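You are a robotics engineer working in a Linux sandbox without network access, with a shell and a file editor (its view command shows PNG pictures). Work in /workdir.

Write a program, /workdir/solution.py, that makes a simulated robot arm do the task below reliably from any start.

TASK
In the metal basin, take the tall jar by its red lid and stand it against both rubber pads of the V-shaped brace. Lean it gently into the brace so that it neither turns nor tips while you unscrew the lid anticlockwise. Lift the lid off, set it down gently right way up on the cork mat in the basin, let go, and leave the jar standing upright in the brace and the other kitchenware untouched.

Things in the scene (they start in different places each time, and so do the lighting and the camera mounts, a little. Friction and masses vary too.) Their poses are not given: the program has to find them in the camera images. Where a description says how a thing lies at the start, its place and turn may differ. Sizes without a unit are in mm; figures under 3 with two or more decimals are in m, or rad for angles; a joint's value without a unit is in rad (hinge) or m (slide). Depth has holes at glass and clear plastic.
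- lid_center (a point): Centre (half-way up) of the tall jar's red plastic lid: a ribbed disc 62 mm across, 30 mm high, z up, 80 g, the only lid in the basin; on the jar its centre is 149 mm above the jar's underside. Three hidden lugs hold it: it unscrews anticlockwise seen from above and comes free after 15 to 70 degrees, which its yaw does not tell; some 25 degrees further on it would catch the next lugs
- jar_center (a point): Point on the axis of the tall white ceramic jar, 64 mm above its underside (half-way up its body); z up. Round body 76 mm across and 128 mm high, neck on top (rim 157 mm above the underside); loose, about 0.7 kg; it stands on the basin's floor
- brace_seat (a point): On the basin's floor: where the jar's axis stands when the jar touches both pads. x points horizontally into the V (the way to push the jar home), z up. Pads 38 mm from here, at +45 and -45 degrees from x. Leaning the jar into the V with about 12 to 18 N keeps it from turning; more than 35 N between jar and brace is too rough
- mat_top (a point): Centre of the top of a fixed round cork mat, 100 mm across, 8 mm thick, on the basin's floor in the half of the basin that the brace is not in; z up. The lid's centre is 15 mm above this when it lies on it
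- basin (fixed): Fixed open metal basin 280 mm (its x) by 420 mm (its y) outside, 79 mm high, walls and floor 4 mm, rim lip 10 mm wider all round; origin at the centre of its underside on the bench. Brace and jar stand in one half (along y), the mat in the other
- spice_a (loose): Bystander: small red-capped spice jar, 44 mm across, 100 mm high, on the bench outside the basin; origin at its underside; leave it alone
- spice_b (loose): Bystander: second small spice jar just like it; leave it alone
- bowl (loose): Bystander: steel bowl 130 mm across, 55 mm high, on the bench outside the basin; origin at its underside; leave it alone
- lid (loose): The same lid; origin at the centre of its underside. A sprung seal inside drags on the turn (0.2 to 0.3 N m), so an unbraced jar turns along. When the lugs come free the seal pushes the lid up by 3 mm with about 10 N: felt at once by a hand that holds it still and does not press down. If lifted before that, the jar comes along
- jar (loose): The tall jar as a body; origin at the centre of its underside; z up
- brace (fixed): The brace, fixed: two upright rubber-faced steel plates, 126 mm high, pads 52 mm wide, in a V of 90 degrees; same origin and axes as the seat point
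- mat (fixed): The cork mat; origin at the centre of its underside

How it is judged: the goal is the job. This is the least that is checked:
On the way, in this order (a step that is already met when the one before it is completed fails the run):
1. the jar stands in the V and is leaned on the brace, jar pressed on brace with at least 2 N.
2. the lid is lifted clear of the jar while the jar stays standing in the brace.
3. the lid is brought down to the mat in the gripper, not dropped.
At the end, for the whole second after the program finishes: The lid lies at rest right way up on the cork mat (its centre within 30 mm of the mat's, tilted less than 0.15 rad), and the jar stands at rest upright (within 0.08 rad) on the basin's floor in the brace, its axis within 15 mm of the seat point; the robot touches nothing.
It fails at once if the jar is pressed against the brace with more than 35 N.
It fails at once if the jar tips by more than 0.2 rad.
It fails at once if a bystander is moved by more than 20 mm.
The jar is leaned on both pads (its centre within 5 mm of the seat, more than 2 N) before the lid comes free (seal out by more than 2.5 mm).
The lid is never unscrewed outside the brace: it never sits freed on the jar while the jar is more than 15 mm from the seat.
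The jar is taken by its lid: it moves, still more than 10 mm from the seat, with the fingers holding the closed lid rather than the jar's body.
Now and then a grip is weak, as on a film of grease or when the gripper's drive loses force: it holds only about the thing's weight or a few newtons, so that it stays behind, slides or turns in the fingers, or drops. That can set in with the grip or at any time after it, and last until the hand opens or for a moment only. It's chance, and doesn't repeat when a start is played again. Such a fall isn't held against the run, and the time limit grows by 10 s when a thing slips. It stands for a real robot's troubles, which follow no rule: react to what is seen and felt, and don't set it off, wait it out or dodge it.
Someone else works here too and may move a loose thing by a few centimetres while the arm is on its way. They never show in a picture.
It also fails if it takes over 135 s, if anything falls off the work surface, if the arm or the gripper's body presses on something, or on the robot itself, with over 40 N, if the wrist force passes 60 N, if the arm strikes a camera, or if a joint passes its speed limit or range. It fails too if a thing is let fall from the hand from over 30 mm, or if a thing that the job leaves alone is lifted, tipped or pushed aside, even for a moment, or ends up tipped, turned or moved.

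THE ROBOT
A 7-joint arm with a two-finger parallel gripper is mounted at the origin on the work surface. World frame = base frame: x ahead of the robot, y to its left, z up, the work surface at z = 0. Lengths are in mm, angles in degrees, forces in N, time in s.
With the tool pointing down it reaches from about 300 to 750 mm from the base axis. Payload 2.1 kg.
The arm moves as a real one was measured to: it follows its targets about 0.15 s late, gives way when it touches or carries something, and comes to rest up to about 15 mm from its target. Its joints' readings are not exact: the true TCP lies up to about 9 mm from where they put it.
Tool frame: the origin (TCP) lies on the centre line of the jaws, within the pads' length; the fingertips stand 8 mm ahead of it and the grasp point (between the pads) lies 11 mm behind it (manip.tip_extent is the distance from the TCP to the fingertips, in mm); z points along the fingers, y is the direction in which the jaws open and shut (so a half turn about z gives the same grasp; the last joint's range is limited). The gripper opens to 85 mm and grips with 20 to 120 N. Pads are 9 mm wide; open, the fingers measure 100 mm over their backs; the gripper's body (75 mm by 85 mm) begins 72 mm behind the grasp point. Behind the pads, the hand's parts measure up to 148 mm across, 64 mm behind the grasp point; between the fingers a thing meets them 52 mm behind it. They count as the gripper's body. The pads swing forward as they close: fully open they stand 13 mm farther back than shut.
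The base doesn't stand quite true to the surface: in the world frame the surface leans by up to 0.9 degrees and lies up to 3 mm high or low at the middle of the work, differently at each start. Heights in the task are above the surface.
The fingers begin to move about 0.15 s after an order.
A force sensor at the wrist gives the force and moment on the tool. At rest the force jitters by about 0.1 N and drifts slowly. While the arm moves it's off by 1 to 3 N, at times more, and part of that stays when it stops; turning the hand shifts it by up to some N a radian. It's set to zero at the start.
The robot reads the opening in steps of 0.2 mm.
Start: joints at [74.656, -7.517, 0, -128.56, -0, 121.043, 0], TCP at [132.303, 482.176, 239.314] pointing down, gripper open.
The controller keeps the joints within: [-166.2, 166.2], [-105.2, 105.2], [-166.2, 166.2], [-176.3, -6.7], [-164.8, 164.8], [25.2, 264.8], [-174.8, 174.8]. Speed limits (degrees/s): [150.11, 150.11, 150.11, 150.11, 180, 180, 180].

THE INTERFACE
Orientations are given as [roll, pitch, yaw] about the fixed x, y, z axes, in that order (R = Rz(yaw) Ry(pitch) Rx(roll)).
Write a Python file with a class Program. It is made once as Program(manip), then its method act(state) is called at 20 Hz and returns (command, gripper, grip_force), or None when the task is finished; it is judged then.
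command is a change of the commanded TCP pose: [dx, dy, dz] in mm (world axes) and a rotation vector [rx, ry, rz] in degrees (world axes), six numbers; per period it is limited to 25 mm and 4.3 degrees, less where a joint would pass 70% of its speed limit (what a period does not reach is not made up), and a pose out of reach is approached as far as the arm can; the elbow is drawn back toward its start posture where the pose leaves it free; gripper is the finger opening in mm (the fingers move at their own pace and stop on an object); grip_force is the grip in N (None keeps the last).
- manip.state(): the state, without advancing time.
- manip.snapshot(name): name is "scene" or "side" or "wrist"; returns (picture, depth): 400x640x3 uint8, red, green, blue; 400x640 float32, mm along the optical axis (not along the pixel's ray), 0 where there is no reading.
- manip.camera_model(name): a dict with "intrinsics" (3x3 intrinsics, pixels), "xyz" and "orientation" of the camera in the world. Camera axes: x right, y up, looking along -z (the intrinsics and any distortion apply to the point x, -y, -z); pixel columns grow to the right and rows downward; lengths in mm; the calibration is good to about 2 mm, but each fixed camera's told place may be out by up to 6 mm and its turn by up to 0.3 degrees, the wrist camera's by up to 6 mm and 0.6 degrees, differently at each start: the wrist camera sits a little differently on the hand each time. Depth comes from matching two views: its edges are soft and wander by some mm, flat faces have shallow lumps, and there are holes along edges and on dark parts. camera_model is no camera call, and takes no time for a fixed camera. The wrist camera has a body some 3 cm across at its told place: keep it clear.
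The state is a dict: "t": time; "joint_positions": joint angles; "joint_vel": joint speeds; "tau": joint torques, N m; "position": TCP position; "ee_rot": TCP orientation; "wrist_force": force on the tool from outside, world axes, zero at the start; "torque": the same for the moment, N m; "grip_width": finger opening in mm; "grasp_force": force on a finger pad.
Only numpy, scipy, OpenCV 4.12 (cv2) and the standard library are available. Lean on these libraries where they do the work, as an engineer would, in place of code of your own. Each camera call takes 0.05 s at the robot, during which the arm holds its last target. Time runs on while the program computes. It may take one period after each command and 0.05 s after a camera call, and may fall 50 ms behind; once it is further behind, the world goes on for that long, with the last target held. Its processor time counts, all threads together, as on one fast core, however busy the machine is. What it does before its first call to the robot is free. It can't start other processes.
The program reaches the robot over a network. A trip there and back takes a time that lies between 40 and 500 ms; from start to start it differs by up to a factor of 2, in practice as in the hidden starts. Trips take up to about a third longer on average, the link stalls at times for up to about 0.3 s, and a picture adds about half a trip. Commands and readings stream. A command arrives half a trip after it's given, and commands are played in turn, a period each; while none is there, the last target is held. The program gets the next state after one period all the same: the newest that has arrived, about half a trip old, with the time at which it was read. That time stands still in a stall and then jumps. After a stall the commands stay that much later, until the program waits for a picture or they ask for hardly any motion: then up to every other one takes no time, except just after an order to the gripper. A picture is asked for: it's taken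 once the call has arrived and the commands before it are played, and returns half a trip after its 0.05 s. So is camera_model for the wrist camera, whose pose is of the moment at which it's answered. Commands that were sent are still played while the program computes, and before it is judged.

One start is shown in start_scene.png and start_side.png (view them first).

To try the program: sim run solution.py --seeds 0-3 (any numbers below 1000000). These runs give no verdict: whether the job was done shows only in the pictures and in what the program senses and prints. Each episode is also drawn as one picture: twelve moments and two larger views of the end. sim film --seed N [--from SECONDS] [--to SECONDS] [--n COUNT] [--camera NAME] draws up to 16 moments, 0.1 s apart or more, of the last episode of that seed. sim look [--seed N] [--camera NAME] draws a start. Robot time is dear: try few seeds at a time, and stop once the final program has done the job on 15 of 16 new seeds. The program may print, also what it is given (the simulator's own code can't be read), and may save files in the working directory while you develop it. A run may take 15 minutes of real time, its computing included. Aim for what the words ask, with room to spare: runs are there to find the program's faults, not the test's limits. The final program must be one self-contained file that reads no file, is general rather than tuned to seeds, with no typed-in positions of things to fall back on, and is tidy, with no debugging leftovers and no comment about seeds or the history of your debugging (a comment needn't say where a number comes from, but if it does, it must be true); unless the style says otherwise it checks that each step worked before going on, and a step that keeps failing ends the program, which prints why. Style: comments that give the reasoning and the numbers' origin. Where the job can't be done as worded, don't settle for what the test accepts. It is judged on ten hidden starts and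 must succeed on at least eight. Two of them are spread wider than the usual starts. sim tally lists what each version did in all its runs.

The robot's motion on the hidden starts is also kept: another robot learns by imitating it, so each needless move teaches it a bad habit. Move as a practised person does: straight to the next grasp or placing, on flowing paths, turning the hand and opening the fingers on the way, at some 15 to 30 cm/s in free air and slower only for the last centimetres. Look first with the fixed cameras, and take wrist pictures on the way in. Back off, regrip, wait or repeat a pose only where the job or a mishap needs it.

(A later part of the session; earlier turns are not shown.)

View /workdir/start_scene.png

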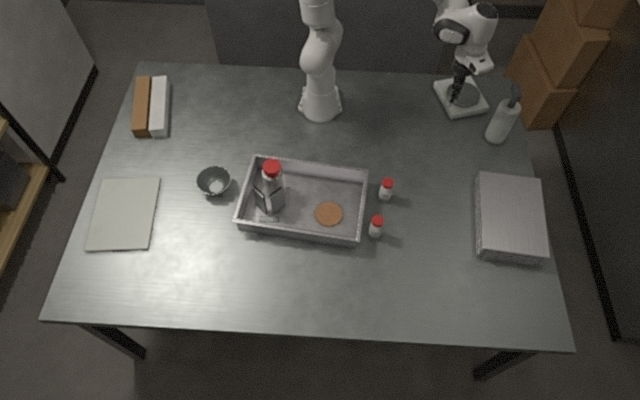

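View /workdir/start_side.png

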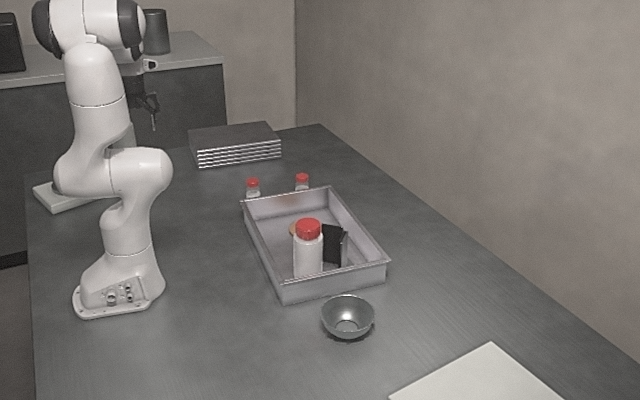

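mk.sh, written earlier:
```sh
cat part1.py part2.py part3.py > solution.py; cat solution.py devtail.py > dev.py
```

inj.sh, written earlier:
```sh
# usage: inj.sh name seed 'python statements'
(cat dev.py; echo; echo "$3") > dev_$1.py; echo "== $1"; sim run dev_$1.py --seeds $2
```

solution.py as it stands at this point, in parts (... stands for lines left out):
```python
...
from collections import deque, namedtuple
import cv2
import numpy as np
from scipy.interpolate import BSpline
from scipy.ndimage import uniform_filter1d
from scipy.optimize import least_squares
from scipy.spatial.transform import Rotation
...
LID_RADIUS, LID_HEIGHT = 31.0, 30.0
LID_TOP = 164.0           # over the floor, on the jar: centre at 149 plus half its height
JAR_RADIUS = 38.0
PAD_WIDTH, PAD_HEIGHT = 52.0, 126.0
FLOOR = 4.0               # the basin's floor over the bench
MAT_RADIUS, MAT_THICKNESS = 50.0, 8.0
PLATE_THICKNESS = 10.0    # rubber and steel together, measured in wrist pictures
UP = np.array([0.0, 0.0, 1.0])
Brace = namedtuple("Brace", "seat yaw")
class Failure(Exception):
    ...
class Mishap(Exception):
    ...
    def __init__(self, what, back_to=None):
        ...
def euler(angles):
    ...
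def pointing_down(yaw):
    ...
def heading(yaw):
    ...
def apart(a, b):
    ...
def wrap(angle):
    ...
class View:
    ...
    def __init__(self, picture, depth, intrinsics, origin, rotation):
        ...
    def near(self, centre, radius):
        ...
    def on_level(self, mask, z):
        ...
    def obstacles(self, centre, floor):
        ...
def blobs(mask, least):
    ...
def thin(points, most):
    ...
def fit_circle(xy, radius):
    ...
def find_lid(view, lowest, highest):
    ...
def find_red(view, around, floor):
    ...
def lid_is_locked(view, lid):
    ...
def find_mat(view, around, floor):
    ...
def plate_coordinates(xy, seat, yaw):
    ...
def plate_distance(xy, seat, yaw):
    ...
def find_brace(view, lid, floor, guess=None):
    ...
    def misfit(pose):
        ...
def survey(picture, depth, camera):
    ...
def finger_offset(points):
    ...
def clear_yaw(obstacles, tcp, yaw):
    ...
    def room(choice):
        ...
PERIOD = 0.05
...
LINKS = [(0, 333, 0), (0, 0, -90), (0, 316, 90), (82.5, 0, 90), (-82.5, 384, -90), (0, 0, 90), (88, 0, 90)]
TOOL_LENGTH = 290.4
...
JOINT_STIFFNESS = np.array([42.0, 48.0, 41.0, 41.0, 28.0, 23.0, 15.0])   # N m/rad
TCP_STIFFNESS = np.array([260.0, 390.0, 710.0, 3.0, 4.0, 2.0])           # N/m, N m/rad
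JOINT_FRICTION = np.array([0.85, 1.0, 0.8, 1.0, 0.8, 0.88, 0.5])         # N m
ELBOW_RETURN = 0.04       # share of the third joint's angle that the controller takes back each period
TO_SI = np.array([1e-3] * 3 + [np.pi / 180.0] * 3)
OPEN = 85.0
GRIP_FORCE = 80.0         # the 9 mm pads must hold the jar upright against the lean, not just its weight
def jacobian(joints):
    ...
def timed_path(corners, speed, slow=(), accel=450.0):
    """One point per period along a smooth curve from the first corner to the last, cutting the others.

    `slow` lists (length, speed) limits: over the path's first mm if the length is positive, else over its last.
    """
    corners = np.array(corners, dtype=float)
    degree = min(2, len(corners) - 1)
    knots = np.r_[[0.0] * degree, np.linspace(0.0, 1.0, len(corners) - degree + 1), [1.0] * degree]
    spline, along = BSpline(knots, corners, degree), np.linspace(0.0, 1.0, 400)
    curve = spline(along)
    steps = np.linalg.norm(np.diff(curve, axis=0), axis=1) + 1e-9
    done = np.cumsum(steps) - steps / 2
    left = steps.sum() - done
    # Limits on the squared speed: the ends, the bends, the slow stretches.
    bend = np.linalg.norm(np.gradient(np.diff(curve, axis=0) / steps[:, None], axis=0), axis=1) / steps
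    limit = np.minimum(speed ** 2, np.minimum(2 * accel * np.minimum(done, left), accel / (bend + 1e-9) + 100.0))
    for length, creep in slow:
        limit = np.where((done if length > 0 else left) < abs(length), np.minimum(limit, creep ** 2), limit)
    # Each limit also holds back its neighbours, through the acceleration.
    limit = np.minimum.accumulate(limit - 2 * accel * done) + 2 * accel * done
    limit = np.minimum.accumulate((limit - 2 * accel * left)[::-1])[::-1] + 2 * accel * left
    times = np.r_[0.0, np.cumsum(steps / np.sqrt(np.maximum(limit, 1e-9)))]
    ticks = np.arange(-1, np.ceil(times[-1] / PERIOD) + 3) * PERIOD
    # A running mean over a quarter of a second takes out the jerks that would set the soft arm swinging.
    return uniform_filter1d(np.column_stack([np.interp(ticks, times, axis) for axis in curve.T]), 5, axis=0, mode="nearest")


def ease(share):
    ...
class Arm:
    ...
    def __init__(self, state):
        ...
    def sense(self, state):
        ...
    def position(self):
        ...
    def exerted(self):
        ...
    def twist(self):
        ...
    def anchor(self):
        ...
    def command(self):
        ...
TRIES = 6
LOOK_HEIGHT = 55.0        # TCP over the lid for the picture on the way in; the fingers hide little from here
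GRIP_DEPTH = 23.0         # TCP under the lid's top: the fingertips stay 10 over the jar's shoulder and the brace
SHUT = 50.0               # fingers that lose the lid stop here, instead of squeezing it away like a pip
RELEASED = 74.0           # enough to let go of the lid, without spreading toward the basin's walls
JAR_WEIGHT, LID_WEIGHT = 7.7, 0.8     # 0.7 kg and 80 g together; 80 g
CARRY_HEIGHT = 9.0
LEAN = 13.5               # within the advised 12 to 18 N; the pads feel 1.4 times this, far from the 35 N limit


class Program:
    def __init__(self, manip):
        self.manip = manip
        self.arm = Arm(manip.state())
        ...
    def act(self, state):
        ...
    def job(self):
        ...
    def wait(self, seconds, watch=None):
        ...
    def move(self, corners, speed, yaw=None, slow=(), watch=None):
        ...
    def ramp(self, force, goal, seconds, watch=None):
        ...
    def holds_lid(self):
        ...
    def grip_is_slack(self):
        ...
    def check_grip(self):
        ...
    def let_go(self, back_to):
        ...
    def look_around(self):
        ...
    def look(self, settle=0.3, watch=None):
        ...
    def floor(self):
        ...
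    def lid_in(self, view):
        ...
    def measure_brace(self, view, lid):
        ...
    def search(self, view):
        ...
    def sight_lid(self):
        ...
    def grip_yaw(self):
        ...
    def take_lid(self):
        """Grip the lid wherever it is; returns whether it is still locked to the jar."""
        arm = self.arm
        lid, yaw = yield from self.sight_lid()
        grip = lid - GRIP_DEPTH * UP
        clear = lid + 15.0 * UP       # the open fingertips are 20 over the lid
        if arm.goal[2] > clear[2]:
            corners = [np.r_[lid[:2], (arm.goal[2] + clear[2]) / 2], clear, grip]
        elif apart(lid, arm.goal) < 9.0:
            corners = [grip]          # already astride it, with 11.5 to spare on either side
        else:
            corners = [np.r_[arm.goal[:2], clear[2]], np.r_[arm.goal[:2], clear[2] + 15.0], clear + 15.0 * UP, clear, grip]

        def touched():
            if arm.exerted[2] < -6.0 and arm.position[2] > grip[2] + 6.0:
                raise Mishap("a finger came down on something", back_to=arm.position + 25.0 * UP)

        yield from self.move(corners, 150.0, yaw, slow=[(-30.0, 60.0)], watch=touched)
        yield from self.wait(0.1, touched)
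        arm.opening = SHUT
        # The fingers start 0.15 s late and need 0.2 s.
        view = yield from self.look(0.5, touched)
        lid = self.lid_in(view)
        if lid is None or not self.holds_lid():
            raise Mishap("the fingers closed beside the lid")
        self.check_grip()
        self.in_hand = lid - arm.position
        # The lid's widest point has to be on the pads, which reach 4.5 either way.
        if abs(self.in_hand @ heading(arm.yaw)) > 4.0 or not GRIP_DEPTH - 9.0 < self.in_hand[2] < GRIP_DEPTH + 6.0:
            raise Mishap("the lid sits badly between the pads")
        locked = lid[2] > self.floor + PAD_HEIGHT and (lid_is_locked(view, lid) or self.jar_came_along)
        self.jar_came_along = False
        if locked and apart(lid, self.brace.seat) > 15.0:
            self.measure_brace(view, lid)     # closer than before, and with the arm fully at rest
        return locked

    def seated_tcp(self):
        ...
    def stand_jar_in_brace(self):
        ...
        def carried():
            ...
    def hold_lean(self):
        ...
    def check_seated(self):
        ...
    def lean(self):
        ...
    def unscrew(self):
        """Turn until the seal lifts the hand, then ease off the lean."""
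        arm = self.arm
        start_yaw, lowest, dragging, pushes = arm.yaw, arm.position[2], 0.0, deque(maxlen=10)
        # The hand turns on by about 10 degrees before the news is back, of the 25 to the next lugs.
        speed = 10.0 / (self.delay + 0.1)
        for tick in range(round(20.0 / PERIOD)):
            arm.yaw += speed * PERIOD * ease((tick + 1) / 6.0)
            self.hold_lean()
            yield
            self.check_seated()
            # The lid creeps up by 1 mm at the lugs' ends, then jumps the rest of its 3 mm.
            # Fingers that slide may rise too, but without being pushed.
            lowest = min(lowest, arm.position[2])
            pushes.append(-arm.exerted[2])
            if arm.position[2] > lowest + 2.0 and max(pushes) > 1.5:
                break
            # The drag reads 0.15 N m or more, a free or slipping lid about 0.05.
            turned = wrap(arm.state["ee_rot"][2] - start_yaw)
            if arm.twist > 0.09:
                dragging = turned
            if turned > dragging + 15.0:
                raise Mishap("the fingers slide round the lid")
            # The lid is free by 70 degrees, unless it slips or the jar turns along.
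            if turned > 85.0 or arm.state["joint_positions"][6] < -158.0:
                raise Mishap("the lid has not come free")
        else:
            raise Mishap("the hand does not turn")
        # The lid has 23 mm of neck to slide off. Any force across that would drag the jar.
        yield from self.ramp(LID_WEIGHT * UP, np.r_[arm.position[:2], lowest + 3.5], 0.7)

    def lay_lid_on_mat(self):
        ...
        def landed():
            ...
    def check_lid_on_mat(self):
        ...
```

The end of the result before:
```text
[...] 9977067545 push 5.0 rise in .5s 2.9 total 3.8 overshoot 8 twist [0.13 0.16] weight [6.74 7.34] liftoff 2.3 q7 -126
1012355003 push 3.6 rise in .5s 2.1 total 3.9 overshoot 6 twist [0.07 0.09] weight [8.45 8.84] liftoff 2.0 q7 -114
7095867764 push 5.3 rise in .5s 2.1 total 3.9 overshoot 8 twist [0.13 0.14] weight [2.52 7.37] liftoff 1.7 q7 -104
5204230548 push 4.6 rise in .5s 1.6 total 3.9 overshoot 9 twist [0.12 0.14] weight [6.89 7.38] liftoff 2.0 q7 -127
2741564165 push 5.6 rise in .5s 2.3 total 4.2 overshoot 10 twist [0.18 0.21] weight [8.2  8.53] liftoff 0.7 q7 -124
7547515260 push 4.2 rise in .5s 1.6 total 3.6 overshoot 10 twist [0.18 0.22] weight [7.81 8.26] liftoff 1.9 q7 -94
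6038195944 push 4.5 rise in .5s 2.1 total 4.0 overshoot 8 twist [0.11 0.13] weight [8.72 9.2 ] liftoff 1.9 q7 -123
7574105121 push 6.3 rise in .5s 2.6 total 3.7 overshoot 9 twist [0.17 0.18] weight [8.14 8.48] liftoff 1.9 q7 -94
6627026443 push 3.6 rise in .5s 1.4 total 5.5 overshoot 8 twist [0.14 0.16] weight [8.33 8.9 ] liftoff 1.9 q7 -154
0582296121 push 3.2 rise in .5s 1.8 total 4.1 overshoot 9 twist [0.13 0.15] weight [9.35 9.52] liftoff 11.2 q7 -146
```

```bash
cd /workdir; python3 - <<'E'
def sub(s,a,b):
    assert s.count(a)==1,(s.count(a),a); return s.replace(a,b)
s=open('part3.py').read()
a=s.index("            # The lid creeps up"); b=s.index("                dragging = turned")
s=s[:a]+'''            # The lid creeps up by 1 mm at the lugs' ends, then jumps the rest of its 3 mm. The hand is
            # then pushed by 3 N or more and rises quickly; fingers that slide up the lid do neither.
            lowest = min(lowest, arm.position[2])
            heights.append(arm.position[2])
            pushes.append(-arm.exerted[2])
            if heights[-1] > lowest + 2.0 and (max(pushes) > 1.5 or heights[-1] > heights[0] + 1.4):
                break
            # Under the lean the sensor reads the drag as 0.07 to 0.22 N m.
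            turned = wrap(arm.state["ee_rot"][2] - start_yaw)
            if arm.twist > 0.04:
'''+s[b:]
s=sub(s,'''        start_yaw, lowest, dragging, pushes = arm.yaw, arm.position[2], 0.0, deque(maxlen=10)
''','''        start_yaw, lowest, dragging = arm.yaw, arm.position[2], 0.0
        heights, pushes = deque(maxlen=10), deque(maxlen=10)      # over the last half second
''')
s=sub(s,'''        # The lid's widest point has to be on the pads, which reach 4.5 either way.
        if abs(self.in_hand @ heading(arm.yaw)) > 4.0 or not GRIP_DEPTH - 9.0 < self.in_hand[2] < GRIP_DEPTH + 6.0:
            raise Mishap("the lid sits badly between the pads")
        locked = lid[2] > self.floor + PAD_HEIGHT and (lid_is_locked(view, lid) or self.jar_came_along)
''','''        locked = lid[2] > self.floor + PAD_HEIGHT and (lid_is_locked(view, lid) or self.jar_came_along)
        # To bear jar and lean, the lid's widest point has to be on the pads, which reach 4.5 either way.
        centred = abs(self.in_hand @ heading(arm.yaw)) < (4.0 if locked else 8.0)
        if not centred or not GRIP_DEPTH - 9.0 < self.in_hand[2] < GRIP_DEPTH + 6.0:
            raise Mishap("the lid sits badly between the pads")
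''')
s=sub(s,'''        elif apart(lid, arm.goal) < 9.0:
''','''        elif max(abs((lid - arm.goal) @ heading(angle + 90.0)) for angle in np.linspace(arm.yaw, yaw, 5)) < 9.0:
''')
open('part3.py','w').write(s)
E
sh mk.sh; cat solution.py; awk 'length>120' solution.py | wc -l
```

```bash
cd /workdir; sh inj.sh pried 18 "FAULT=('unscrew',25,80.0,200)"; sh inj.sh grease 19 "FAULT=('unscrew',5,63.0,400)
Program.grip_is_slack=lambda s: False"
```

```text
"""Stand the tall jar in the V brace, unscrew its lid and lay the lid on the cork mat.

The scene camera gives the rough layout. One wrist picture on the way in places lid
and brace relative to the fingers. From there on the job is done by feel.
Units: mm, degrees, N, N m, s.
"""
from collections import deque, namedtuple

import cv2
import numpy as np
from scipy.interpolate import BSpline
from scipy.ndimage import uniform_filter1d
from scipy.optimize import least_squares
from scipy.spatial.transform import Rotation

# Sizes from the task description.
LID_RADIUS, LID_HEIGHT = 31.0, 30.0
LID_TOP = 164.0           # over the floor, on the jar: centre at 149 plus half its height
JAR_RADIUS = 38.0
PAD_WIDTH, PAD_HEIGHT = 52.0, 126.0
FLOOR = 4.0               # the basin's floor over the bench
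MAT_RADIUS, MAT_THICKNESS = 50.0, 8.0
PLATE_THICKNESS = 10.0    # rubber and steel together, measured in wrist pictures

UP = np.array([0.0, 0.0, 1.0])
Brace = namedtuple("Brace", "seat yaw")


class Failure(Exception):
    """The job cannot go on; the message says why."""


class Mishap(Exception):
    """A step went wrong in a way that letting go, looking and gripping anew can mend."""

    def __init__(self, what, back_to=None):
        super().__init__(what)
        self.back_to = back_to    # where the hand should be when it opens, if not where it was heading


def euler(angles):
    return Rotation.from_euler("xyz", angles, degrees=True)


def pointing_down(yaw):
    return euler([180.0, 0.0, yaw])


def heading(yaw):
    return np.array([np.cos(np.radians(yaw)), np.sin(np.radians(yaw)), 0.0])


def apart(a, b):
    """Horizontal distance between two points."""
    return np.hypot(a[0] - b[0], a[1] - b[1])


def wrap(angle):
    return (angle + 180.0) % 360.0 - 180.0


# ---------------------------------------------------------------- perception

class View:
    """A picture with the world point behind each of its pixels."""

    def __init__(self, picture, depth, intrinsics, origin, rotation):
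        rows, cols = np.indices(depth.shape, dtype=np.float32)
        focal, cx, cy = intrinsics[0, 0], intrinsics[0, 2], intrinsics[1, 2]
        rays = np.dstack([(cols - cx) / focal, (cy - rows) / focal, -np.ones_like(rows)])
        self.rays = rays.astype(np.float32) @ rotation.as_matrix().T.astype(np.float32)
        self.origin, self.depth, self.valid = origin, depth, depth > 0
        self.points = self.rays * depth[..., None] + origin.astype(np.float32)
        hue, saturation, _ = cv2.split(cv2.cvtColor(cv2.blur(picture, (3, 3)), cv2.COLOR_RGB2HSV))
        # In the pictures the lid's hue is about 2 and the cork's about 15 (of 180);
        # their saturation is 85 or more, that of steel and bench far less.
        self.red = (saturation > 60) & ((hue < 8) | (hue > 170))
        self.cork = (saturation > 60) & (hue >= 9) & (hue <= 23)

    def near(self, centre, radius):
        dx, dy = self.points[..., 0] - centre[0], self.points[..., 1] - centre[1]
        return self.valid & (dx * dx + dy * dy < radius * radius)

    def on_level(self, mask, z):
        """Where the rays of these pixels meet the level z. Colour edges are sharper than depth edges."""
        rays = self.rays[mask]
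        return (self.origin + rays * ((z - self.origin[2]) / rays[:, 2:]))[:, :2].astype(np.float32)

    def obstacles(self, centre, floor):
        """Points of walls, brace and jar within the hand's span of `centre`."""
        # Soft depth edges leave stray points in mid-air, and the floor's lumps reach up to some 20 mm.
        step = cv2.morphologyEx(self.depth, cv2.MORPH_GRADIENT, np.ones((3, 3), np.uint8))
        height = self.points[..., 2] - floor
        return self.points[self.near(centre, 130.0) & ~self.near(centre, LID_RADIUS + 6.0)
                           & (step < 0.04 * self.depth) & (height > 35.0) & (height < LID_TOP)]


def blobs(mask, least):
    count, labels, stats, _ = cv2.connectedComponentsWithStats(mask.astype(np.uint8))
    return [labels == i for i in range(1, count) if stats[i, cv2.CC_STAT_AREA] >= least]


def thin(points, most):
    return points[::len(points) // most + 1].astype(float)


def fit_circle(xy, radius):
    """Centre of the circle of known radius through the outline of these points."""
    hull = cv2.convexHull(np.ascontiguousarray(xy, dtype=np.float32))[:, 0].astype(float)
    return least_squares(lambda c: np.linalg.norm(hull - c, axis=1) - radius,
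                         (hull.min(0) + hull.max(0)) / 2, loss="soft_l1", f_scale=0.5).x


def find_lid(view, lowest, highest):
    """Centre of the top of the red lid, if it is seen between these heights, else None.

    The spice jars' red caps are told from it by their size (44 across against 62).
    """
    z = view.points[..., 2]
    found = []
    for blob in blobs(view.red, 100):
        seen = blob & view.valid
        if seen.sum() < 80:
            continue
        top = np.median(z[seen])
        # Depth noise grows with range: a band of 0.8 % of it covers the flat top.
        band = max(2.5, 0.008 * (view.origin[2] - top))
        top = np.median(z[seen & (np.abs(z - top) < 2 * band)])
        face = (seen & (np.abs(z - top) < band)).astype(np.uint8)
        # Fill the depth's pinholes, then cut off the pads, which glow red beside the lid.
        size = 2 * int(0.1 * np.sqrt(face.sum())) + 1
        face = cv2.morphologyEx(face, cv2.MORPH_CLOSE, np.ones((3, 3), np.uint8))
        face = cv2.morphologyEx(face, cv2.MORPH_OPEN, cv2.getStructuringElement(cv2.MORPH_ELLIPSE, (size, size))) > 0
        if not (lowest < top < highest and face.any()):
            continue
        xy = view.on_level(face, top)
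        if abs(cv2.minEnclosingCircle(xy)[1] - LID_RADIUS) < 5.0:
            found.append((face.sum(), np.append(fit_circle(xy, LID_RADIUS), top)))
    return max(found, key=lambda f: f[0])[1] if found else None


def find_red(view, around, floor):
    """Rough place of the lid, whichever way up it lies and however little of it shows, or None."""
    height = view.points[..., 2] - floor
    # On the floor it reaches no higher than its width; on the jar it is over the spice jars' caps (100).
    possible = (height < 2 * LID_RADIUS + MAT_THICKNESS) | ((height > PAD_HEIGHT) & (height < LID_TOP + LID_HEIGHT))
    found = blobs(view.red & possible & view.near(around, 300.0), 40)
    return np.median(view.points[max(found, key=np.sum)], axis=0).astype(float) if found else None


def lid_is_locked(view, lid):
    """Whether the lid sits right down on the jar.

    Its top is then 36 over the jar's shoulder (164 - 128); the seal lifts a freed lid by 3 more.
    The two states measured 36.5 and 40.
    """
    ring = view.near(lid, JAR_RADIUS - 1.0) & ~view.near(lid, LID_RADIUS + 2.5) & ~view.red
    drop = lid[2] - view.points[ring][:, 2]
    drop = drop[(drop > 32.0) & (drop < 48.0)]
    return len(drop) > 200 and np.percentile(drop, 25) < 38.3


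def find_mat(view, around, floor):
    """Centre of the top of the cork mat within a basin's length of `around`, or None."""
    top = floor + MAT_THICKNESS
    low = view.near(around, 420.0) & (view.points[..., 2] < top + 25.0)
    for blob in sorted(blobs(view.cork & low, 100), key=np.sum, reverse=True):
        centre, radius = cv2.minEnclosingCircle(view.on_level(blob, top))
        if abs(radius - MAT_RADIUS) < 12.0:
            return np.append(centre, top)
    return None


def plate_coordinates(xy, seat, yaw):
    """For points seen from above: the side of the V they are on, and their place across and along that side's pad."""
    ahead, left = (xy - seat) @ heading(yaw)[:2], (xy - seat) @ heading(yaw + 90.0)[:2]
    return np.sign(left), (ahead + np.abs(left)) / np.sqrt(2) - JAR_RADIUS, (ahead - np.abs(left)) / np.sqrt(2)


def plate_distance(xy, seat, yaw):
    """Distance of points from the nearer of the brace's two plates, seen from above."""
    _, across, along = plate_coordinates(xy, seat, yaw)
    return np.hypot(np.maximum(np.abs(across - PLATE_THICKNESS / 2) - PLATE_THICKNESS / 2, 0.0),
                    np.maximum(np.abs(along) - PAD_WIDTH / 2, 0.0))


def find_brace(view, lid, floor, guess=None):
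    """The brace near the jar, or None. With a guess, only its neighbourhood is searched."""
    # Near the jar only the plates rise over the basin's rim (75 over its floor) and are not red.
    height = view.points[..., 2] - floor
    mask = view.near(lid, 200.0) & ~view.near(lid, JAR_RADIUS + 4.0) & (height > 88.0) & (height < PAD_HEIGHT + 12.0)
    mask &= cv2.dilate(view.red.astype(np.uint8), np.ones((5, 5), np.uint8)) == 0
    points = view.points[mask]
    if guess is not None:
        points = points[plate_distance(points[:, :2], guess.seat[:2], guess.yaw) < 25.0]
    if len(points) < 40:
        return None

    # Match the V's outline against a plan of the points, yaw by yaw.
    cell, half, reach = 3.0, 25, 95
    plan = np.zeros((2 * reach + 1, 2 * reach + 1), np.float32)
    plan[tuple(np.round((points[:, :2] - lid[:2]) / cell + reach).astype(int).T)] = 1.0
    grid = (np.indices((2 * half + 1, 2 * half + 1)).reshape(2, -1).T - half) * cell
    yaws = np.arange(-180.0, 180.0, 8.0) if guess is None else guess.yaw + np.arange(-16.0, 17.0, 4.0)
    matches = []
    for yaw in yaws:
        outline = np.exp(-(plate_distance(grid, 0.0, yaw) / cell) ** 2).reshape(2 * half + 1, -1)
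        _, score, _, (col, row) = cv2.minMaxLoc(cv2.matchTemplate(plan, outline.astype(np.float32), cv2.TM_CCORR))
        matches.append((score, *(lid[:2] + (np.array([row, col]) + half - reach) * cell), yaw))
    rough = np.array(max(matches)[1:])

    # Polish the best match: all points lie within a plate, those below its top on the face toward the camera.
    points = thin(points[plate_distance(points[:, :2], rough[:2], rough[2]) < 8.0], 1200)
    xy = points[:, :2]
    side, _, along = plate_coordinates(xy, rough[:2], rough[2])
    upright = (points[:, 2] < floor + PAD_HEIGHT - 8.0) & (np.abs(along) < PAD_WIDTH / 2 - 5.0)
    behind = [(view.origin[:2] - rough[:2]) @ heading(rough[2] + turn)[:2] > JAR_RADIUS + PLATE_THICKNESS / 2
              for turn in (45.0, -45.0)]
    face = PLATE_THICKNESS * np.where(side > 0, *behind)[upright]

    def misfit(pose):
        across = plate_coordinates(xy[upright], pose[:2], pose[2])[1]
        return np.r_[plate_distance(xy, pose[:2], pose[2]), across - face]

    x, y, yaw = least_squares(misfit, rough, loss="cauchy", f_scale=1.5).x
    # One plate alone would fit in two ways: both must have been seen.
    seen = side[plate_distance(xy, [x, y], yaw) < 2.0]
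    if min(np.sum(seen > 0), np.sum(seen < 0)) < max(8, 0.05 * len(seen)):
        return None
    return Brace(np.array([x, y, floor]), wrap(yaw))


def survey(picture, depth, camera):
    """A fixed camera's view with the lid, brace and mat in it, or None if one of them is not found."""
    origin, rotation = camera["xyz"], euler(camera["orientation"])
    view = View(picture, depth, camera["intrinsics"], origin, rotation)
    lid = find_lid(view, LID_TOP - 35.0, LID_TOP + 45.0)
    if lid is None:
        return None
    # The depth's scale is out by up to about 1.5 %; the bench around the jar, at z = 0, puts it right.
    z = view.points[..., 2]
    bench = np.median(z[view.near(lid, 350.0) & (np.abs(z) < 40.0)])
    view = View(picture, depth * np.float32(origin[2] / (origin[2] - bench)), camera["intrinsics"], origin, rotation)
    lid = find_lid(view, LID_TOP - 20.0, LID_TOP + 25.0)
    if lid is None:
        return None
    brace, mat = find_brace(view, lid, FLOOR), find_mat(view, lid, FLOOR)
    return None if brace is None or mat is None else (view, lid, brace, mat)


def finger_offset(points):
    """How far the open fingers appear from where they are, given a wrist picture's points in the tool frame.

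    That is the error of the camera's told mount. It can be 6 mm, and the pads are only 9 wide.
    """
    x, y, z = points.T
    offsets = []
    for side in (-1.0, 1.0):
        finger = (np.abs(x) < 20.0) & (np.abs(side * y - 48.0) < 18.0) & (z > -45.0) & (z < 10.0)
        shank = finger & (z > -35.0) & (z < -18.0)
        if shank.sum() < 100:
            raise Failure("the wrist camera does not see the fingers")
        # The pad's inner face, 42.5 from the centre line; its edge toward the camera, 4.5 from it.
        face = np.percentile(side * y[shank], 8)
        edge = np.percentile(x[shank & (side * y < face + 1.5)], 5)
        # The open fingertips stand 5 behind the TCP (8 ahead when shut, less 13 of swing).
        tip = np.percentile(z[finger & (x < edge + 1.5) & (side * y < face + 6.0)], 99.5)
        offsets.append([edge + 4.5, side * (face - 42.5), tip + 5.0])
    return np.mean(offsets, axis=0)


def clear_yaw(obstacles, tcp, yaw):
    """A yaw near `yaw` at which the hand can come straight down to `tcp` among these points."""
    # The hand as boxes: height over the TCP at which each begins, its centre and half sizes along tool x, y.
    # Open fingers and linkage as measured in wrist pictures, body as described, camera at its told place.
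    boxes = [(0.0, 0.0, 0.0, 10.0, 57.0), (42.0, 0.0, 0.0, 20.0, 74.0), (78.0, 0.0, 0.0, 38.0, 43.0),
             (135.0, -74.0, -21.0, 20.0, 20.0)]
    around = thin(obstacles, 3000) - tcp
    # The last joint reads about bearing - yaw, and must stay within 175 either way.
    bearing = np.degrees(np.arctan2(tcp[1], tcp[0]))
    choices = [yaw + turn for turn in range(-120, 121, 10) if abs(bearing - yaw - turn) < 162.0]

    def room(choice):
        x, y, z = (around @ pointing_down(choice).as_matrix()).T
        gaps = [np.where(-z > begin, np.maximum(np.abs(x - cx) - half_x, np.abs(y - cy) - half_y), np.inf)
                for begin, cx, cy, half_x, half_y in boxes]
        # The five nearest points may be noise. More than 6 mm of room is not worth a turn.
        return np.sort(np.r_[np.min(gaps, axis=0), [6.0] * 6])[5]

    # Nor is less than a millimetre gained for every ten degrees.
    return max(choices, key=lambda choice: room(choice) - 0.1 * abs(choice - yaw))


# ---------------------------------------------------------------- the arm

PERIOD = 0.05
# The arm's geometry as modified Denavit-Hartenberg rows (a, d, alpha). With the
# tool's length they reproduce the reported TCP from the reported joints.
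LINKS = [(0, 333, 0), (0, 0, -90), (0, 316, 90), (82.5, 0, 90), (-82.5, 384, -90), (0, 0, 90), (88, 0, 90)]
TOOL_LENGTH = 290.4
# The arm is pulled to its target by a spring at each joint and one at the TCP, against
# dry friction in the joints. These are fitted to logged joint torques.
JOINT_STIFFNESS = np.array([42.0, 48.0, 41.0, 41.0, 28.0, 23.0, 15.0])   # N m/rad
TCP_STIFFNESS = np.array([260.0, 390.0, 710.0, 3.0, 4.0, 2.0])           # N/m, N m/rad
JOINT_FRICTION = np.array([0.85, 1.0, 0.8, 1.0, 0.8, 0.88, 0.5])         # N m
ELBOW_RETURN = 0.04       # share of the third joint's angle that the controller takes back each period
< truncated lines 307-563 >
...ettle, watch)
        picture, depth = self.manip.snapshot("wrist")
        arm.sense(self.manip.state())
        if watch:
            watch()
        # An arm that is held up by something says nothing about its own errors, or about the force sensor's.
        if np.linalg.norm(arm.exerted) < 5.0:
            arm.anchor()
            if arm.opening != SHUT:
                arm.force_zero = arm.state["wrist_force"].copy()
        intrinsics, origin, rotation = self.mount
        if self.mount_error is None:
            view = View(picture, depth, intrinsics, origin, rotation)
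            self.mount_error = finger_offset(view.points[view.valid])
        hand = euler(arm.state["ee_rot"])
        return View(picture, depth, intrinsics, arm.position + hand.apply(origin - self.mount_error), hand * rotation)

    @property
    def floor(self):
        return self.brace.seat[2]

    def lid_in(self, view):
        return find_lid(view, self.floor + LID_HEIGHT - 10.0, self.floor + LID_TOP + LID_HEIGHT)

    def measure_brace(self, view, lid):
        """Correct the brace's pose from a wrist picture of the closed jar, and the mat's with it."""
        brace = find_brace(view, lid, lid[2] - LID_TOP, self.brace)
        if brace is None or abs(wrap(brace.yaw - self.brace.yaw)) > (5.0 if self.brace_measured else 15.0):
            return
        # Fixed camera and arm disagree by up to 20 mm, but by nearly the same all over the basin.
        self.mat = self.mat + brace.seat - self.brace.seat
        self.brace, self.brace_measured = brace, True

    def search(self, view):
        """Where to look for a lid that the wrist picture does not show lying or standing right way up."""
        middle = (self.brace.seat + self.mat) / 2
        spot = find_red(view, middle, self.floor)
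        for name in ("scene", "side"):
            if spot is None:
                camera = self.manip.camera_model(name)
                fixed = View(*self.manip.snapshot(name), camera["intrinsics"], camera["xyz"], euler(camera["orientation"]))
                spot = find_red(fixed, middle, FLOOR)
        return middle if spot is None else spot

    def sight_lid(self):
        """Look until the hand has a good view of the lid; returns its top and the yaw to grip it with."""
        arm, rise = self.arm, 0.0
        for _ in range(4):
            view = yield from self.look()
            lid, yaw = self.lid_in(view), arm.yaw
            if lid is None:
                lid = self.search(view)
                if apart(lid, arm.position) < 10.0 and arm.position[2] > self.floor + LID_TOP + 30.0:
                    break             # this was already the best view of it
            elif lid[2] < self.floor + PAD_HEIGHT:
                # It lies in the basin, perhaps by a wall: come straight down, turned so as to fit.
                obstacles = view.obstacles(lid, self.floor)
                below_fingers = obstacles[:, 2] < arm.position[2] - 20.0
                yaw = clear_yaw(obstacles[below_fingers], lid - GRIP_DEPTH * UP, yaw)
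                if apart(lid, arm.position) < 30.0 and abs(yaw - arm.yaw) < 25.0:
                    return lid, yaw
            else:
                if not self.brace_measured:
                    self.measure_brace(view, lid)
                if self.brace_measured:
                    turn_left = lid_is_locked(view, lid) or self.jar_came_along
                    return lid, min(yaw, self.grip_yaw() + 10.0) if turn_left else yaw
                rise += 50.0          # a finger hides a plate
            height = self.floor + LID_TOP + LOOK_HEIGHT + rise
            upward = [np.r_[arm.goal[:2], z] for z in (height - 30.0, height) if z > arm.goal[2] + 5.0]
            yield from self.move([*upward, np.r_[lid[:2], height]], 200.0, yaw, slow=[(-15.0, 80.0)])
        raise Failure("the wrist camera does not show the lid right way up" if self.brace_measured
                      else "the wrist camera does not show the lid and the brace")

    # ------------------------------------------------------------ the steps

    def grip_yaw(self):
        """The hand's yaw before unscrewing.

        The jaws then start 25 degrees short of the line of the lean and turn through it, so a pad
        pushes the lid and little rests on friction. The last joint must have 90 degrees left, too.
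        """
        bearing = np.degrees(np.arctan2(self.brace.seat[1], self.brace.seat[0]))
        return min(self.brace.yaw + 65.0, bearing + 70.0)

    def take_lid(self):
        """Grip the lid wherever it is; returns whether it is still locked to the jar."""
        arm = self.arm
        lid, yaw = yield from self.sight_lid()
        grip = lid - GRIP_DEPTH * UP
        clear = lid + 15.0 * UP       # the open fingertips are 20 over the lid
        if arm.goal[2] > clear[2]:
            corners = [np.r_[lid[:2], (arm.goal[2] + clear[2]) / 2], clear, grip]
        elif max(abs((lid - arm.goal) @ heading(angle + 90.0)) for angle in np.linspace(arm.yaw, yaw, 5)) < 9.0:
            corners = [grip]          # already astride it, with 11.5 to spare on either side
        else:
            corners = [np.r_[arm.goal[:2], clear[2]], np.r_[arm.goal[:2], clear[2] + 15.0], clear + 15.0 * UP, clear, grip]

        def touched():
            if arm.exerted[2] < -6.0 and arm.position[2] > grip[2] + 6.0:
                raise Mishap("a finger came down on something", back_to=arm.position + 25.0 * UP)

        yield from self.move(corners, 150.0, yaw, slow=[(-30.0, 60.0)], watch=touched)
        yield from self.wait(0.1, touched)
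        arm.opening = SHUT
        # The fingers start 0.15 s late and need 0.2 s.
        view = yield from self.look(0.5, touched)
        lid = self.lid_in(view)
        if lid is None or not self.holds_lid():
            raise Mishap("the fingers closed beside the lid")
        self.check_grip()
        self.in_hand = lid - arm.position
        locked = lid[2] > self.floor + PAD_HEIGHT and (lid_is_locked(view, lid) or self.jar_came_along)
        # To bear jar and lean, the lid's widest point has to be on the pads, which reach 4.5 either way.
        centred = abs(self.in_hand @ heading(arm.yaw)) < (4.0 if locked else 8.0)
        if not centred or not GRIP_DEPTH - 9.0 < self.in_hand[2] < GRIP_DEPTH + 6.0:
            raise Mishap("the lid sits badly between the pads")
        self.jar_came_along = False
        if locked and apart(lid, self.brace.seat) > 15.0:
            self.measure_brace(view, lid)     # closer than before, and with the arm fully at rest
        return locked

    def seated_tcp(self):
        return self.brace.seat + LID_TOP * UP - self.in_hand

    def stand_jar_in_brace(self):
        """Lift the jar a little, since dragged by its lid it would tip, and stand it just short of the pads."""
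        arm, seat = self.arm, self.seated_tcp()
        if apart(arm.goal, seat) < 7.0:
            return
        into, left = heading(self.brace.yaw), heading(self.brace.yaw + 90.0)
        start = arm.goal.copy()
        x, y = (start - seat) @ into, (start - seat) @ left
        # Reach the V's centre line before the pads. From beside a plate, first back away from its outer edge.
        plan = [(x, y)]
        if abs(y) > 20.0 and x > -JAR_RADIUS:
            plan.append((-JAR_RADIUS, y))
        plan += [(min(max(plan[-1][0], -abs(y) - 8.0, -JAR_RADIUS), -4.0), 0.0), (-3.0, 0.0)]
        corners = [np.r_[(seat + a * into + b * left)[:2], start[2] + CARRY_HEIGHT] for a, b in plan]
        down = corners[-1] - CARRY_HEIGHT * UP

        def carried():
            self.check_grip()
            # The hand is up, but less than half of the weight hangs on it.
            if arm.position[2] > start[2] + CARRY_HEIGHT / 2 + 1.0 and arm.exerted[2] < JAR_WEIGHT / 2:
                raise Mishap("the jar has slipped down in the fingers")
            if np.hypot(*arm.exerted[:2]) > 10.0:
                raise Mishap("the jar has run into something")

        try:
            yield from self.ramp(JAR_WEIGHT * UP, start + CARRY_HEIGHT * UP, 0.7, carried)
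            # Should the jar slip, the hand drags its lid on until that is known. 20 mm tip it by 0.13 rad at most.
            yield from self.move([*corners[1:], down], 20.0 / self.delay, watch=carried)
        except Mishap as mishap:
            # Back to where it happened, and down to where the jar stands.
            mishap.back_to = np.r_[arm.position[:2], start[2]]
            raise

    def hold_lean(self):
        """One period of force control: the lean along the V, nothing across it, only the lid's weight upward."""
        arm, into = self.arm, heading(self.brace.yaw)
        wanted = LEAN * into + LID_WEIGHT * UP
        error = wanted - arm.exerted
        # A gain of 0.4 per delay settles without swinging.
        extra = np.clip(arm.force - wanted + 0.4 * PERIOD / self.delay * error, -5.0, 5.0)
        # What joint friction holds back now reaches the brace when the seal lifts the hand, so add little to the lean.
        arm.force = wanted + extra - max(extra @ into - 3.0, 0.0) * into
        return error

    def check_seated(self):
        self.check_grip()
        # Under the lean, rubber and fingers give by about 4 mm.
        if apart(self.arm.position, self.seated_tcp() + 4.0 * heading(self.brace.yaw)) > 9.0:
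            raise Mishap("the hand is not over the brace's seat")

    def lean(self):
        arm, into = self.arm, heading(self.brace.yaw)
        yield from self.ramp(LEAN * into + LID_WEIGHT * UP, np.r_[self.seated_tcp()[:2], arm.goal[2]], 1.2, self.check_grip)
        yield from self.wait(self.delay - 0.2, self.check_grip)
        for _ in range(round(4.0 / PERIOD)):
            self.check_seated()
            error = self.hold_lean()
            if abs(error @ into) < 2.0 and np.linalg.norm(error) < 4.0:
                break
            yield
        else:
            raise Mishap("the lean does not settle")
        if arm.position[2] > self.seated_tcp()[2] + 7.0:
            raise Mishap("the fingers have slid up the lid")

    def unscrew(self):
        """Turn until the seal lifts the hand, then ease off the lean."""
        arm = self.arm
        start_yaw, lowest, dragging = arm.yaw, arm.position[2], 0.0
        heights, pushes = deque(maxlen=10), deque(maxlen=10)      # over the last half second
        # The hand turns on by about 10 degrees before the news is back, of the 25 to the next lugs.
        speed = 10.0 / (self.delay + 0.1)
        for tick in range(round(20.0 / PERIOD)):
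            arm.yaw += speed * PERIOD * ease((tick + 1) / 6.0)
            self.hold_lean()
            yield
            self.check_seated()
            # The lid creeps up by 1 mm at the lugs' ends, then jumps the rest of its 3 mm. The hand is
            # then pushed by 3 N or more and rises quickly; fingers that slide up the lid do neither.
            lowest = min(lowest, arm.position[2])
            heights.append(arm.position[2])
            pushes.append(-arm.exerted[2])
            if heights[-1] > lowest + 2.0 and (max(pushes) > 1.5 or heights[-1] > heights[0] + 1.4):
                break
            # Under the lean the sensor reads the drag as 0.07 to 0.22 N m.
            turned = wrap(arm.state["ee_rot"][2] - start_yaw)
            if arm.twist > 0.04:
                dragging = turned
            if turned > dragging + 15.0:
                raise Mishap("the fingers slide round the lid")
            # The lid is free by 70 degrees, unless it slips or the jar turns along.
            if turned > 85.0 or arm.state["joint_positions"][6] < -158.0:
                raise Mishap("the lid has not come free")
        else:
            raise Mishap("the hand does not turn")
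        # The lid has 23 mm of neck to slide off. Any force across that would drag the jar.
        yield from self.ramp(LID_WEIGHT * UP, np.r_[arm.position[:2], lowest + 3.5], 0.7)

    def lay_lid_on_mat(self):
        """Lift the lid straight off, swing it over to the mat, feel for the mat and let go."""
        arm = self.arm
        start = arm.goal.copy()
        place = self.mat + LID_HEIGHT * UP - self.in_hand
        yaw = clear_yaw(self.near_mat + self.mat, place, arm.yaw)
        # The curve runs straight up for 35 mm, which clears the neck by 12. Off the floor, it first clears the jar.
        top = max(start[2] + 50.0, self.floor + LID_TOP + 30.0 if apart(start, place) > MAT_RADIUS else 0.0)
        # The mat's height is known to about 5 mm: creep from 7 over it until it is felt.
        corners = [np.r_[start[:2], top - 30.0], np.r_[start[:2], top], np.r_[place[:2], top],
                   np.r_[place[:2], min(place[2] + 60.0, top - 10.0)], place - 15.0 * UP]
        creep = 6.0 / self.delay
        arm.force = LID_WEIGHT * UP
        heights = []

        def landed():
            # Even a slack grip may hold 80 g, and the mat is the best place to open it: go on while the lid is there.
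            if not self.holds_lid():
                raise Mishap("the lid has slipped out of the fingers", back_to=arm.goal + 10.0 * UP)
            if arm.exerted[2] > JAR_WEIGHT / 2 + 1.0 and arm.position[2] > start[2] + 3.0 and apart(arm.position, start) < 10.0:
                self.jar_came_along = True
                raise Mishap("the jar comes up with the lid")
            heights.append(arm.position[2])
            coming_down = max(heights) > start[2] + 20.0 and arm.position[2] < place[2] + 20.0
            # The force reading wanders while the arm moves, so the hand must have stopped sinking as well.
            return coming_down and arm.exerted[2] < -1.5 and np.ptp(heights[-5:]) < 1.0

        try:
            felt = yield from self.move(corners, 220.0, yaw, slow=[(30.0, 50.0), (-22.0, creep), (-35.0, 60.0)], watch=landed)
            for _ in range(round((self.delay + 0.5) / PERIOD)):
                if felt:
                    break
                yield
                felt = landed()
        except Mishap:
            if self.jar_came_along:
                yield from self.move([np.r_[start[:2], arm.goal[2]], start], 50.0)
            raise
        if not felt:
            raise Failure("the mat was not felt under the lid")
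        # Take the pressure off as the fingers open, or the hand would sink onto the mat.
        arm.opening = RELEASED
        yield from self.ramp(np.zeros(3), np.r_[arm.goal[:2], max(arm.goal[2], arm.position[2] - 2.0)], 0.4)
        yield from self.move([arm.goal + 80.0 * UP], 200.0, slow=[(10.0, 60.0)])

    def check_lid_on_mat(self):
        view = yield from self.look(settle=0.15)
        mat, lid = find_mat(view, self.mat, self.mat[2] - MAT_THICKNESS), self.lid_in(view)
        if mat is not None:
            self.mat = mat
        # Within 19 mm of the centre the whole lid is on the mat.
        if lid is None or apart(lid, self.mat) > MAT_RADIUS - LID_RADIUS:
            raise Mishap("the lid is not lying on the middle of the mat")
6
```

```text
== pried
seed 18: ran (31.4 s, 0.57 s of it while the program computed)
  peaks (forces smoothed over 0.04 s; joint_speed as a share of its limit): {'wrist_N': 17.75, 'joint_speed': 0.37}
  printed:
    At 12.8 s: the fingers have lost the lid
    lean min/med/peak 6.8 12.2 16.5 turn 35 tcp-seat [3.24 4.15] [ 1.25 -1.74]
    t 26.3 lid-mat [-5.85  1.09 32.16] delay 0.41 brace [ 635.23 -132.35    6.87] -5 mat [719.84  87.17  14.87] inhand [ 1.73  3.12 20.72]
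    jar neck - seat: -1.4 1.1 r 21 True
    /workdir/data/r_1799215412114163903.pkl
seed 18 drawn, picture: /workdir/pics/film_23_18.png
1 run
== grease
seed 19: ran (32.53 s, 0.49 s of it while the program computed)
  peaks (forces smoothed over 0.04 s; joint_speed as a share of its limit): {'wrist_N': 17.39, 'joint_speed': 0.35}
  printed:
    At 13.6 s: the hand is not over the brace's seat
    lean min/med/peak 8.9 11.3 16.5 turn 29 tcp-seat [1.36 1.92] [-2.19 -1.61]
    t 27.3 lid-mat [-2.15  0.9  28.01] delay 0.53 brace [686.84 172.46   6.92] -8 mat [623.11 -35.71  14.92] inhand [ 1.16  1.77 22.21]
    jar neck - seat: -1.8 0.5 r 21 True
    /workdir/data/r_1799215462043072867.pkl
seed 19 drawn, picture: /workdir/pics/film_24_19.png
1 run
```

```bash
cd /workdir; python3 - <<'E'
def sub(s,a,b):
    assert s.count(a)==1,(s.count(a),a); return s.replace(a,b)
s=open('part1.py').read()
s=sub(s,'''The scene camera gives the rough layout. One wrist picture on the way in places lid
and brace relative to the fingers. From there on the job is done by feel.
''','''The scene camera gives the rough layout. A wrist picture on the way in places lid and
brace relative to the fingers, a second checks the grip, a third the result. In between
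the job is done by feel. After a mishap the hand lets go, looks, and goes on from
whatever state the lid and the jar are then in.
''')
s=sub(s,"        top = np.median(z[seen])\n",'        top = np.quantile(z[seen], 0.5, method="higher")\n')
open('part1.py','w').write(s)
s=open('part2.py').read()
s=sub(s,'''    return uniform_filter1d(np.column_stack([np.interp(ticks, times, axis) for axis in curve.T]), 5, axis=0, mode="nearest")''',
'''    return np.column_stack([uniform_filter1d(np.interp(ticks, times, axis), 5, mode="nearest") for axis in curve.T])''')
open('part2.py','w').write(s)
s=open('part3.py').read()
s=sub(s,"LEAN = 13.5 ","LEAN = 14.0 ")
s=sub(s,"the pads feel 1.4 times this, far from the 35 N limit","the two pads together feel about 20 of the 35 N allowed")
s=sub(s,'''                fixed = View(*self.manip.snapshot(name), camera["intrinsics"], camera["xyz"], euler(camera["orientation"]))
''','''                picture, depth = self.manip.snapshot(name)
                fixed = View(picture, depth, camera["intrinsics"], camera["xyz"], euler(camera["orientation"]))
''')
s=sub(s,'''            corners = [np.r_[arm.goal[:2], clear[2]], np.r_[arm.goal[:2], clear[2] + 15.0], clear + 15.0 * UP, clear, grip]
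''','''            out = np.r_[arm.goal[:2], clear[2]]
            corners = [out, out + 15.0 * UP, clear + 15.0 * UP, clear, grip]
''')
s=sub(s,'''        yield from self.ramp(LEAN * into + LID_WEIGHT * UP, np.r_[self.seated_tcp()[:2], arm.goal[2]], 1.2, self.check_grip)
''','''        home = np.r_[self.seated_tcp()[:2], arm.goal[2]]
        yield from self.ramp(LEAN * into + LID_WEIGHT * UP, home, 1.2, self.check_grip)
''')
s=sub(s,'''    def lean(self):
''','''    def lean(self):
        """Hand the jar's weight over to the floor while pushing it home, until the sensor shows the lean."""
''')
s=sub(s,'''            if arm.exerted[2] > JAR_WEIGHT / 2 + 1.0 and arm.position[2] > start[2] + 3.0 and apart(arm.position, start) < 10.0:
''','''            lifting = arm.position[2] > start[2] + 3.0 and apart(arm.position, start) < 10.0
            if lifting and arm.exerted[2] > JAR_WEIGHT / 2 + 1.0:
''')
s=sub(s,'''        creep = 6.0 / self.delay
''','''        # Gently off the neck, and so slowly onto the mat that only 6 mm (5 N) more are ordered before it is felt.
        slow = [(30.0, 50.0), (-35.0, 60.0), (-22.0, 6.0 / self.delay)]
''')
s=sub(s,"yaw, slow=[(30.0, 50.0), (-22.0, creep), (-35.0, 60.0)], watch=landed)","yaw, slow, landed)")
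s=sub(s,'''                    turn_left = lid_is_locked(view, lid) or self.jar_came_along
                    return lid, min(yaw, self.grip_yaw() + 10.0) if turn_left else yaw
''','''                    if lid_is_locked(view, lid) or self.jar_came_along:
                        yaw = min(yaw, self.grip_yaw() + 10.0)    # turn back if an earlier try has used up the wrist
                    return lid, yaw
''')
open('part3.py','w').write(s)
E
sh mk.sh; awk 'length>120' solution.py; sed -n 305,470p solution.py; md5sum solution.py; sim run solution.py --seeds 200-203
```

```text
JOINT_STIFFNESS = np.array([42.0, 48.0, 41.0, 41.0, 28.0, 23.0, 15.0])   # N m/rad
TCP_STIFFNESS = np.array([260.0, 390.0, 710.0, 3.0, 4.0, 2.0])           # N/m, N m/rad
JOINT_FRICTION = np.array([0.85, 1.0, 0.8, 1.0, 0.8, 0.88, 0.5])         # N m
ELBOW_RETURN = 0.04       # share of the third joint's angle that the controller takes back each period
TO_SI = np.array([1e-3] * 3 + [np.pi / 180.0] * 3)
OPEN = 85.0
GRIP_FORCE = 80.0         # the 9 mm pads must hold the jar upright against the lean, not just its weight


def jacobian(joints):
    """TCP velocity and spin per joint speed, in SI units."""
    frame, frames = np.eye(4), []
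    for (a, d, alpha), q in zip(LINKS, np.radians(joints)):
        ca, sa, c, s = np.cos(np.radians(alpha)), np.sin(np.radians(alpha)), np.cos(q), np.sin(q)
        frame = frame @ [[c, -s, 0, a], [s * ca, c * ca, -sa, -sa * d], [s * sa, c * sa, ca, ca * d], [0, 0, 0, 1]]
        frames.append(frame)
    axes, origins = np.array(frames)[:, :3, 2], np.array(frames)[:, :3, 3]
    tcp = origins[-1] + TOOL_LENGTH * axes[-1]
    return np.vstack([np.cross(axes, tcp - origins).T / 1000.0, axes.T])


def timed_path(corners, speed, slow=(), accel=450.0):
    """One point per period along a smooth curve from the first corner to the last, cutting the others.

    `slow` lists (length, speed) limits: over the path's first mm if the length is positive, else over its last.
    """
    corners = np.array(corners, dtype=float)
    degree = min(2, len(corners) - 1)
    knots = np.r_[[0.0] * degree, np.linspace(0.0, 1.0, len(corners) - degree + 1), [1.0] * degree]
    spline, along = BSpline(knots, corners, degree), np.linspace(0.0, 1.0, 400)
    curve = spline(along)
    steps = np.linalg.norm(np.diff(curve, axis=0), axis=1) + 1e-9
    done = np.cumsum(steps) - steps / 2
    left = steps.sum() - done
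    # Limits on the squared speed: the ends, the bends, the slow stretches.
    bend = np.linalg.norm(np.gradient(np.diff(curve, axis=0) / steps[:, None], axis=0), axis=1) / steps
    limit = np.minimum(speed ** 2, np.minimum(2 * accel * np.minimum(done, left), accel / (bend + 1e-9) + 100.0))
    for length, creep in slow:
        limit = np.where((done if length > 0 else left) < abs(length), np.minimum(limit, creep ** 2), limit)
    # Each limit also holds back its neighbours, through the acceleration.
    limit = np.minimum.accumulate(limit - 2 * accel * done) + 2 * accel * done
    limit = np.minimum.accumulate((limit - 2 * accel * left)[::-1])[::-1] + 2 * accel * left
    times = np.r_[0.0, np.cumsum(steps / np.sqrt(np.maximum(limit, 1e-9)))]
    ticks = np.arange(-1, np.ceil(times[-1] / PERIOD) + 3) * PERIOD
    # A running mean over a quarter of a second takes out the jerks that would set the soft arm swinging.
    return np.column_stack([uniform_filter1d(np.interp(ticks, times, axis), 5, mode="nearest") for axis in curve.T])


def ease(share):
    share = np.clip(share, 0.0, 1.0)
    return share * share * (3.0 - 2.0 * share)


class Arm:
    """Turns a wanted pose and force into commands for a soft arm with sticky joints.

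    Readings come back some 0.5 s after the command that caused them, too late to steer by.
    So the command leads the goal by the spring travel that friction and the force will take up.
    """

    def __init__(self, state):
        self.goal, self.yaw = state["position"].copy(), state["ee_rot"][2]
        self.force = np.zeros(3)          # what the hand is to exert
        self.opening = OPEN
        self.state, self.recent = state, [state]    # readings are averaged over three periods
        self.force_zero = np.zeros(3)
        self.trim = np.zeros(6)           # what the model misses, learnt whenever the arm is at rest
        self.sliding = np.zeros(7)        # the way each joint last moved, -1 to 1
        self.last_goal = np.r_[self.goal, 0.0, 0.0, self.yaw]
        self.sent = (self.goal.copy(), euler(state["ee_rot"]))

    def sense(self, state):
        self.state = state
        if state["t"] > self.recent[-1]["t"]:
            self.recent = [old for old in self.recent if old["t"] > state["t"] - 0.13] + [state]

    @property
    def position(self):
        return self.state["position"]

    @property
    def exerted(self):
        """The force that the hand exerts; z is positive when it carries something."""
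        return self.force_zero - np.mean([state["wrist_force"] for state in self.recent], axis=0)

    @property
    def twist(self):
        """The moment with which the hand turns something anticlockwise about its own axis."""
        return np.mean([euler(state["ee_rot"]).apply(UP) @ state["torque"] for state in self.recent])

    def anchor(self):
        """Take the place where the arm has come to rest as its goal, without changing the command."""
        error = self.goal - self.position
        self.trim[:3] += error
        self.last_goal[:3] -= error
        self.goal = self.goal - error

    def command(self):
        joints = self.state["joint_positions"]
        jac = jacobian(joints)
        inverse = np.linalg.pinv(jac)
        goal = np.r_[self.goal, 0.0, 0.0, self.yaw]
        elbow = (np.eye(7) - inverse @ jac)[:, 2] * -np.radians(joints[2]) * ELBOW_RETURN
        travel = np.degrees(inverse @ ((goal - self.last_goal) * TO_SI) + elbow)
        self.last_goal = goal
        # Friction changes sides over half a degree of travel, in no less than a quarter of a second.
        self.sliding = np.clip(self.sliding + np.clip(travel / 0.25, -0.4, 0.4), -1.0, 1.0)
        # Only most of the friction is made up for: too much would push a resting joint on.
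        torque = jac[:3].T @ self.force + 0.8 * JOINT_FRICTION * self.sliding
        stiffness = np.diag(JOINT_STIFFNESS) + jac.T @ np.diag(TCP_STIFFNESS) @ jac
        lead = jac @ np.linalg.solve(stiffness, torque) / TO_SI + self.trim
        shift = self.goal + lead[:3] - self.sent[0]
        rotation = Rotation.from_rotvec(lead[3:], degrees=True) * pointing_down(self.yaw)
        turn = (rotation * self.sent[1].inv()).as_rotvec(degrees=True)
        # Stay inside the limits per period (25 mm, 4.3 degrees), so that `sent` remains true.
        shift *= min(1.0, 22.0 / (np.linalg.norm(shift) + 1e-9))
        turn *= min(1.0, 4.0 / (np.linalg.norm(turn) + 1e-9))
        self.sent = (self.sent[0] + shift, Rotation.from_rotvec(turn, degrees=True) * self.sent[1])
        return np.r_[shift, turn], self.opening, GRIP_FORCE


# ---------------------------------------------------------------- the job

TRIES = 6
LOOK_HEIGHT = 55.0        # TCP over the lid for the picture on the way in; the fingers hide little from here
GRIP_DEPTH = 23.0         # TCP under the lid's top: the fingertips stay 10 over the jar's shoulder and the brace
SHUT = 50.0               # fingers that lose the lid stop here, instead of squeezing it away like a pip
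RELEASED = 74.0           # enough to let go of the lid, without spreading toward the basin's walls
JAR_WEIGHT, LID_WEIGHT = 7.7, 0.8     # 0.7 kg and 80 g together; 80 g
CARRY_HEIGHT = 9.0
LEAN = 14.0               # within the advised 12 to 18 N; the two pads together feel about 20 of the 35 N allowed


class Program:
    def __init__(self, manip):
        self.manip = manip
        self.arm = Arm(manip.state())
        self.delay = 0.6              # from a command to the reading of its effect; measured at the first picture
        self.mount = None             # wrist camera: intrinsics, and place and turn in the tool frame
        self.mount_error = None
        self.brace = self.mat = self.near_mat = None
        self.brace_measured = False   # by the wrist camera, and so in the arm's own slightly untrue coordinates
        self.in_hand = None           # from the TCP to the top of the held lid
        self.jar_came_along = False
        self.script = self.job()

    def act(self, state):
        """The job is a generator that sets the arm's goal and yields once per period."""
        self.arm.sense(state)
        try:
            next(self.script)
        except StopIteration:
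            return None
        except Failure as failure:
            print("Stopped:", failure)
            return None
        return self.arm.command()

    def job(self):
        lid = self.look_around()
        yield from self.move([lid + 135.0 * UP, lid + LOOK_HEIGHT * UP], 280.0, self.grip_yaw(), slow=[(-20.0, 80.0)])
        for _ in range(TRIES):
            try:
                locked = yield from self.take_lid()
                if locked:
                    yield from self.stand_jar_in_brace()
896e70c30458bb1410ee5e2afda06666  solution.py
seed 200: ran (21.37 s, 0.29 s of it while the program computed)
  peaks (forces smoothed over 0.04 s; joint_speed as a share of its limit): {'wrist_N': 16.77, 'joint_speed': 0.2}
seed 201: ran (25.0 s, 0.3 s of it while the program computed)
  peaks (forces smoothed over 0.04 s; joint_speed as a share of its limit): {'wrist_N': 17.58, 'joint_speed': 0.2}
seed 202: ran (23.17 s, 0.29 s of it while the program computed)
  peaks (forces smoothed over 0.04 s; joint_speed as a share of its limit): {'wrist_N': 21.53, 'joint_speed': 0.2}
seed 203: ran (28.92 s, 0.43 s of it while the program computed)
  peaks (forces smoothed over 0.04 s; joint_speed as a share of its limit): {'wrist_N': 18.18, 'joint_speed': 0.23}
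  printed:
    At 8.1 s: the grip has gone slack
seed 200 drawn, picture: /workdir/pics/film_28_200.png
seed 201 drawn, picture: /workdir/pics/film_28_201.png
seed 202 drawn, picture: /workdir/pics/film_28_202.png
seed 203 drawn, picture: /workdir/pics/film_28_203.png
4 run
```

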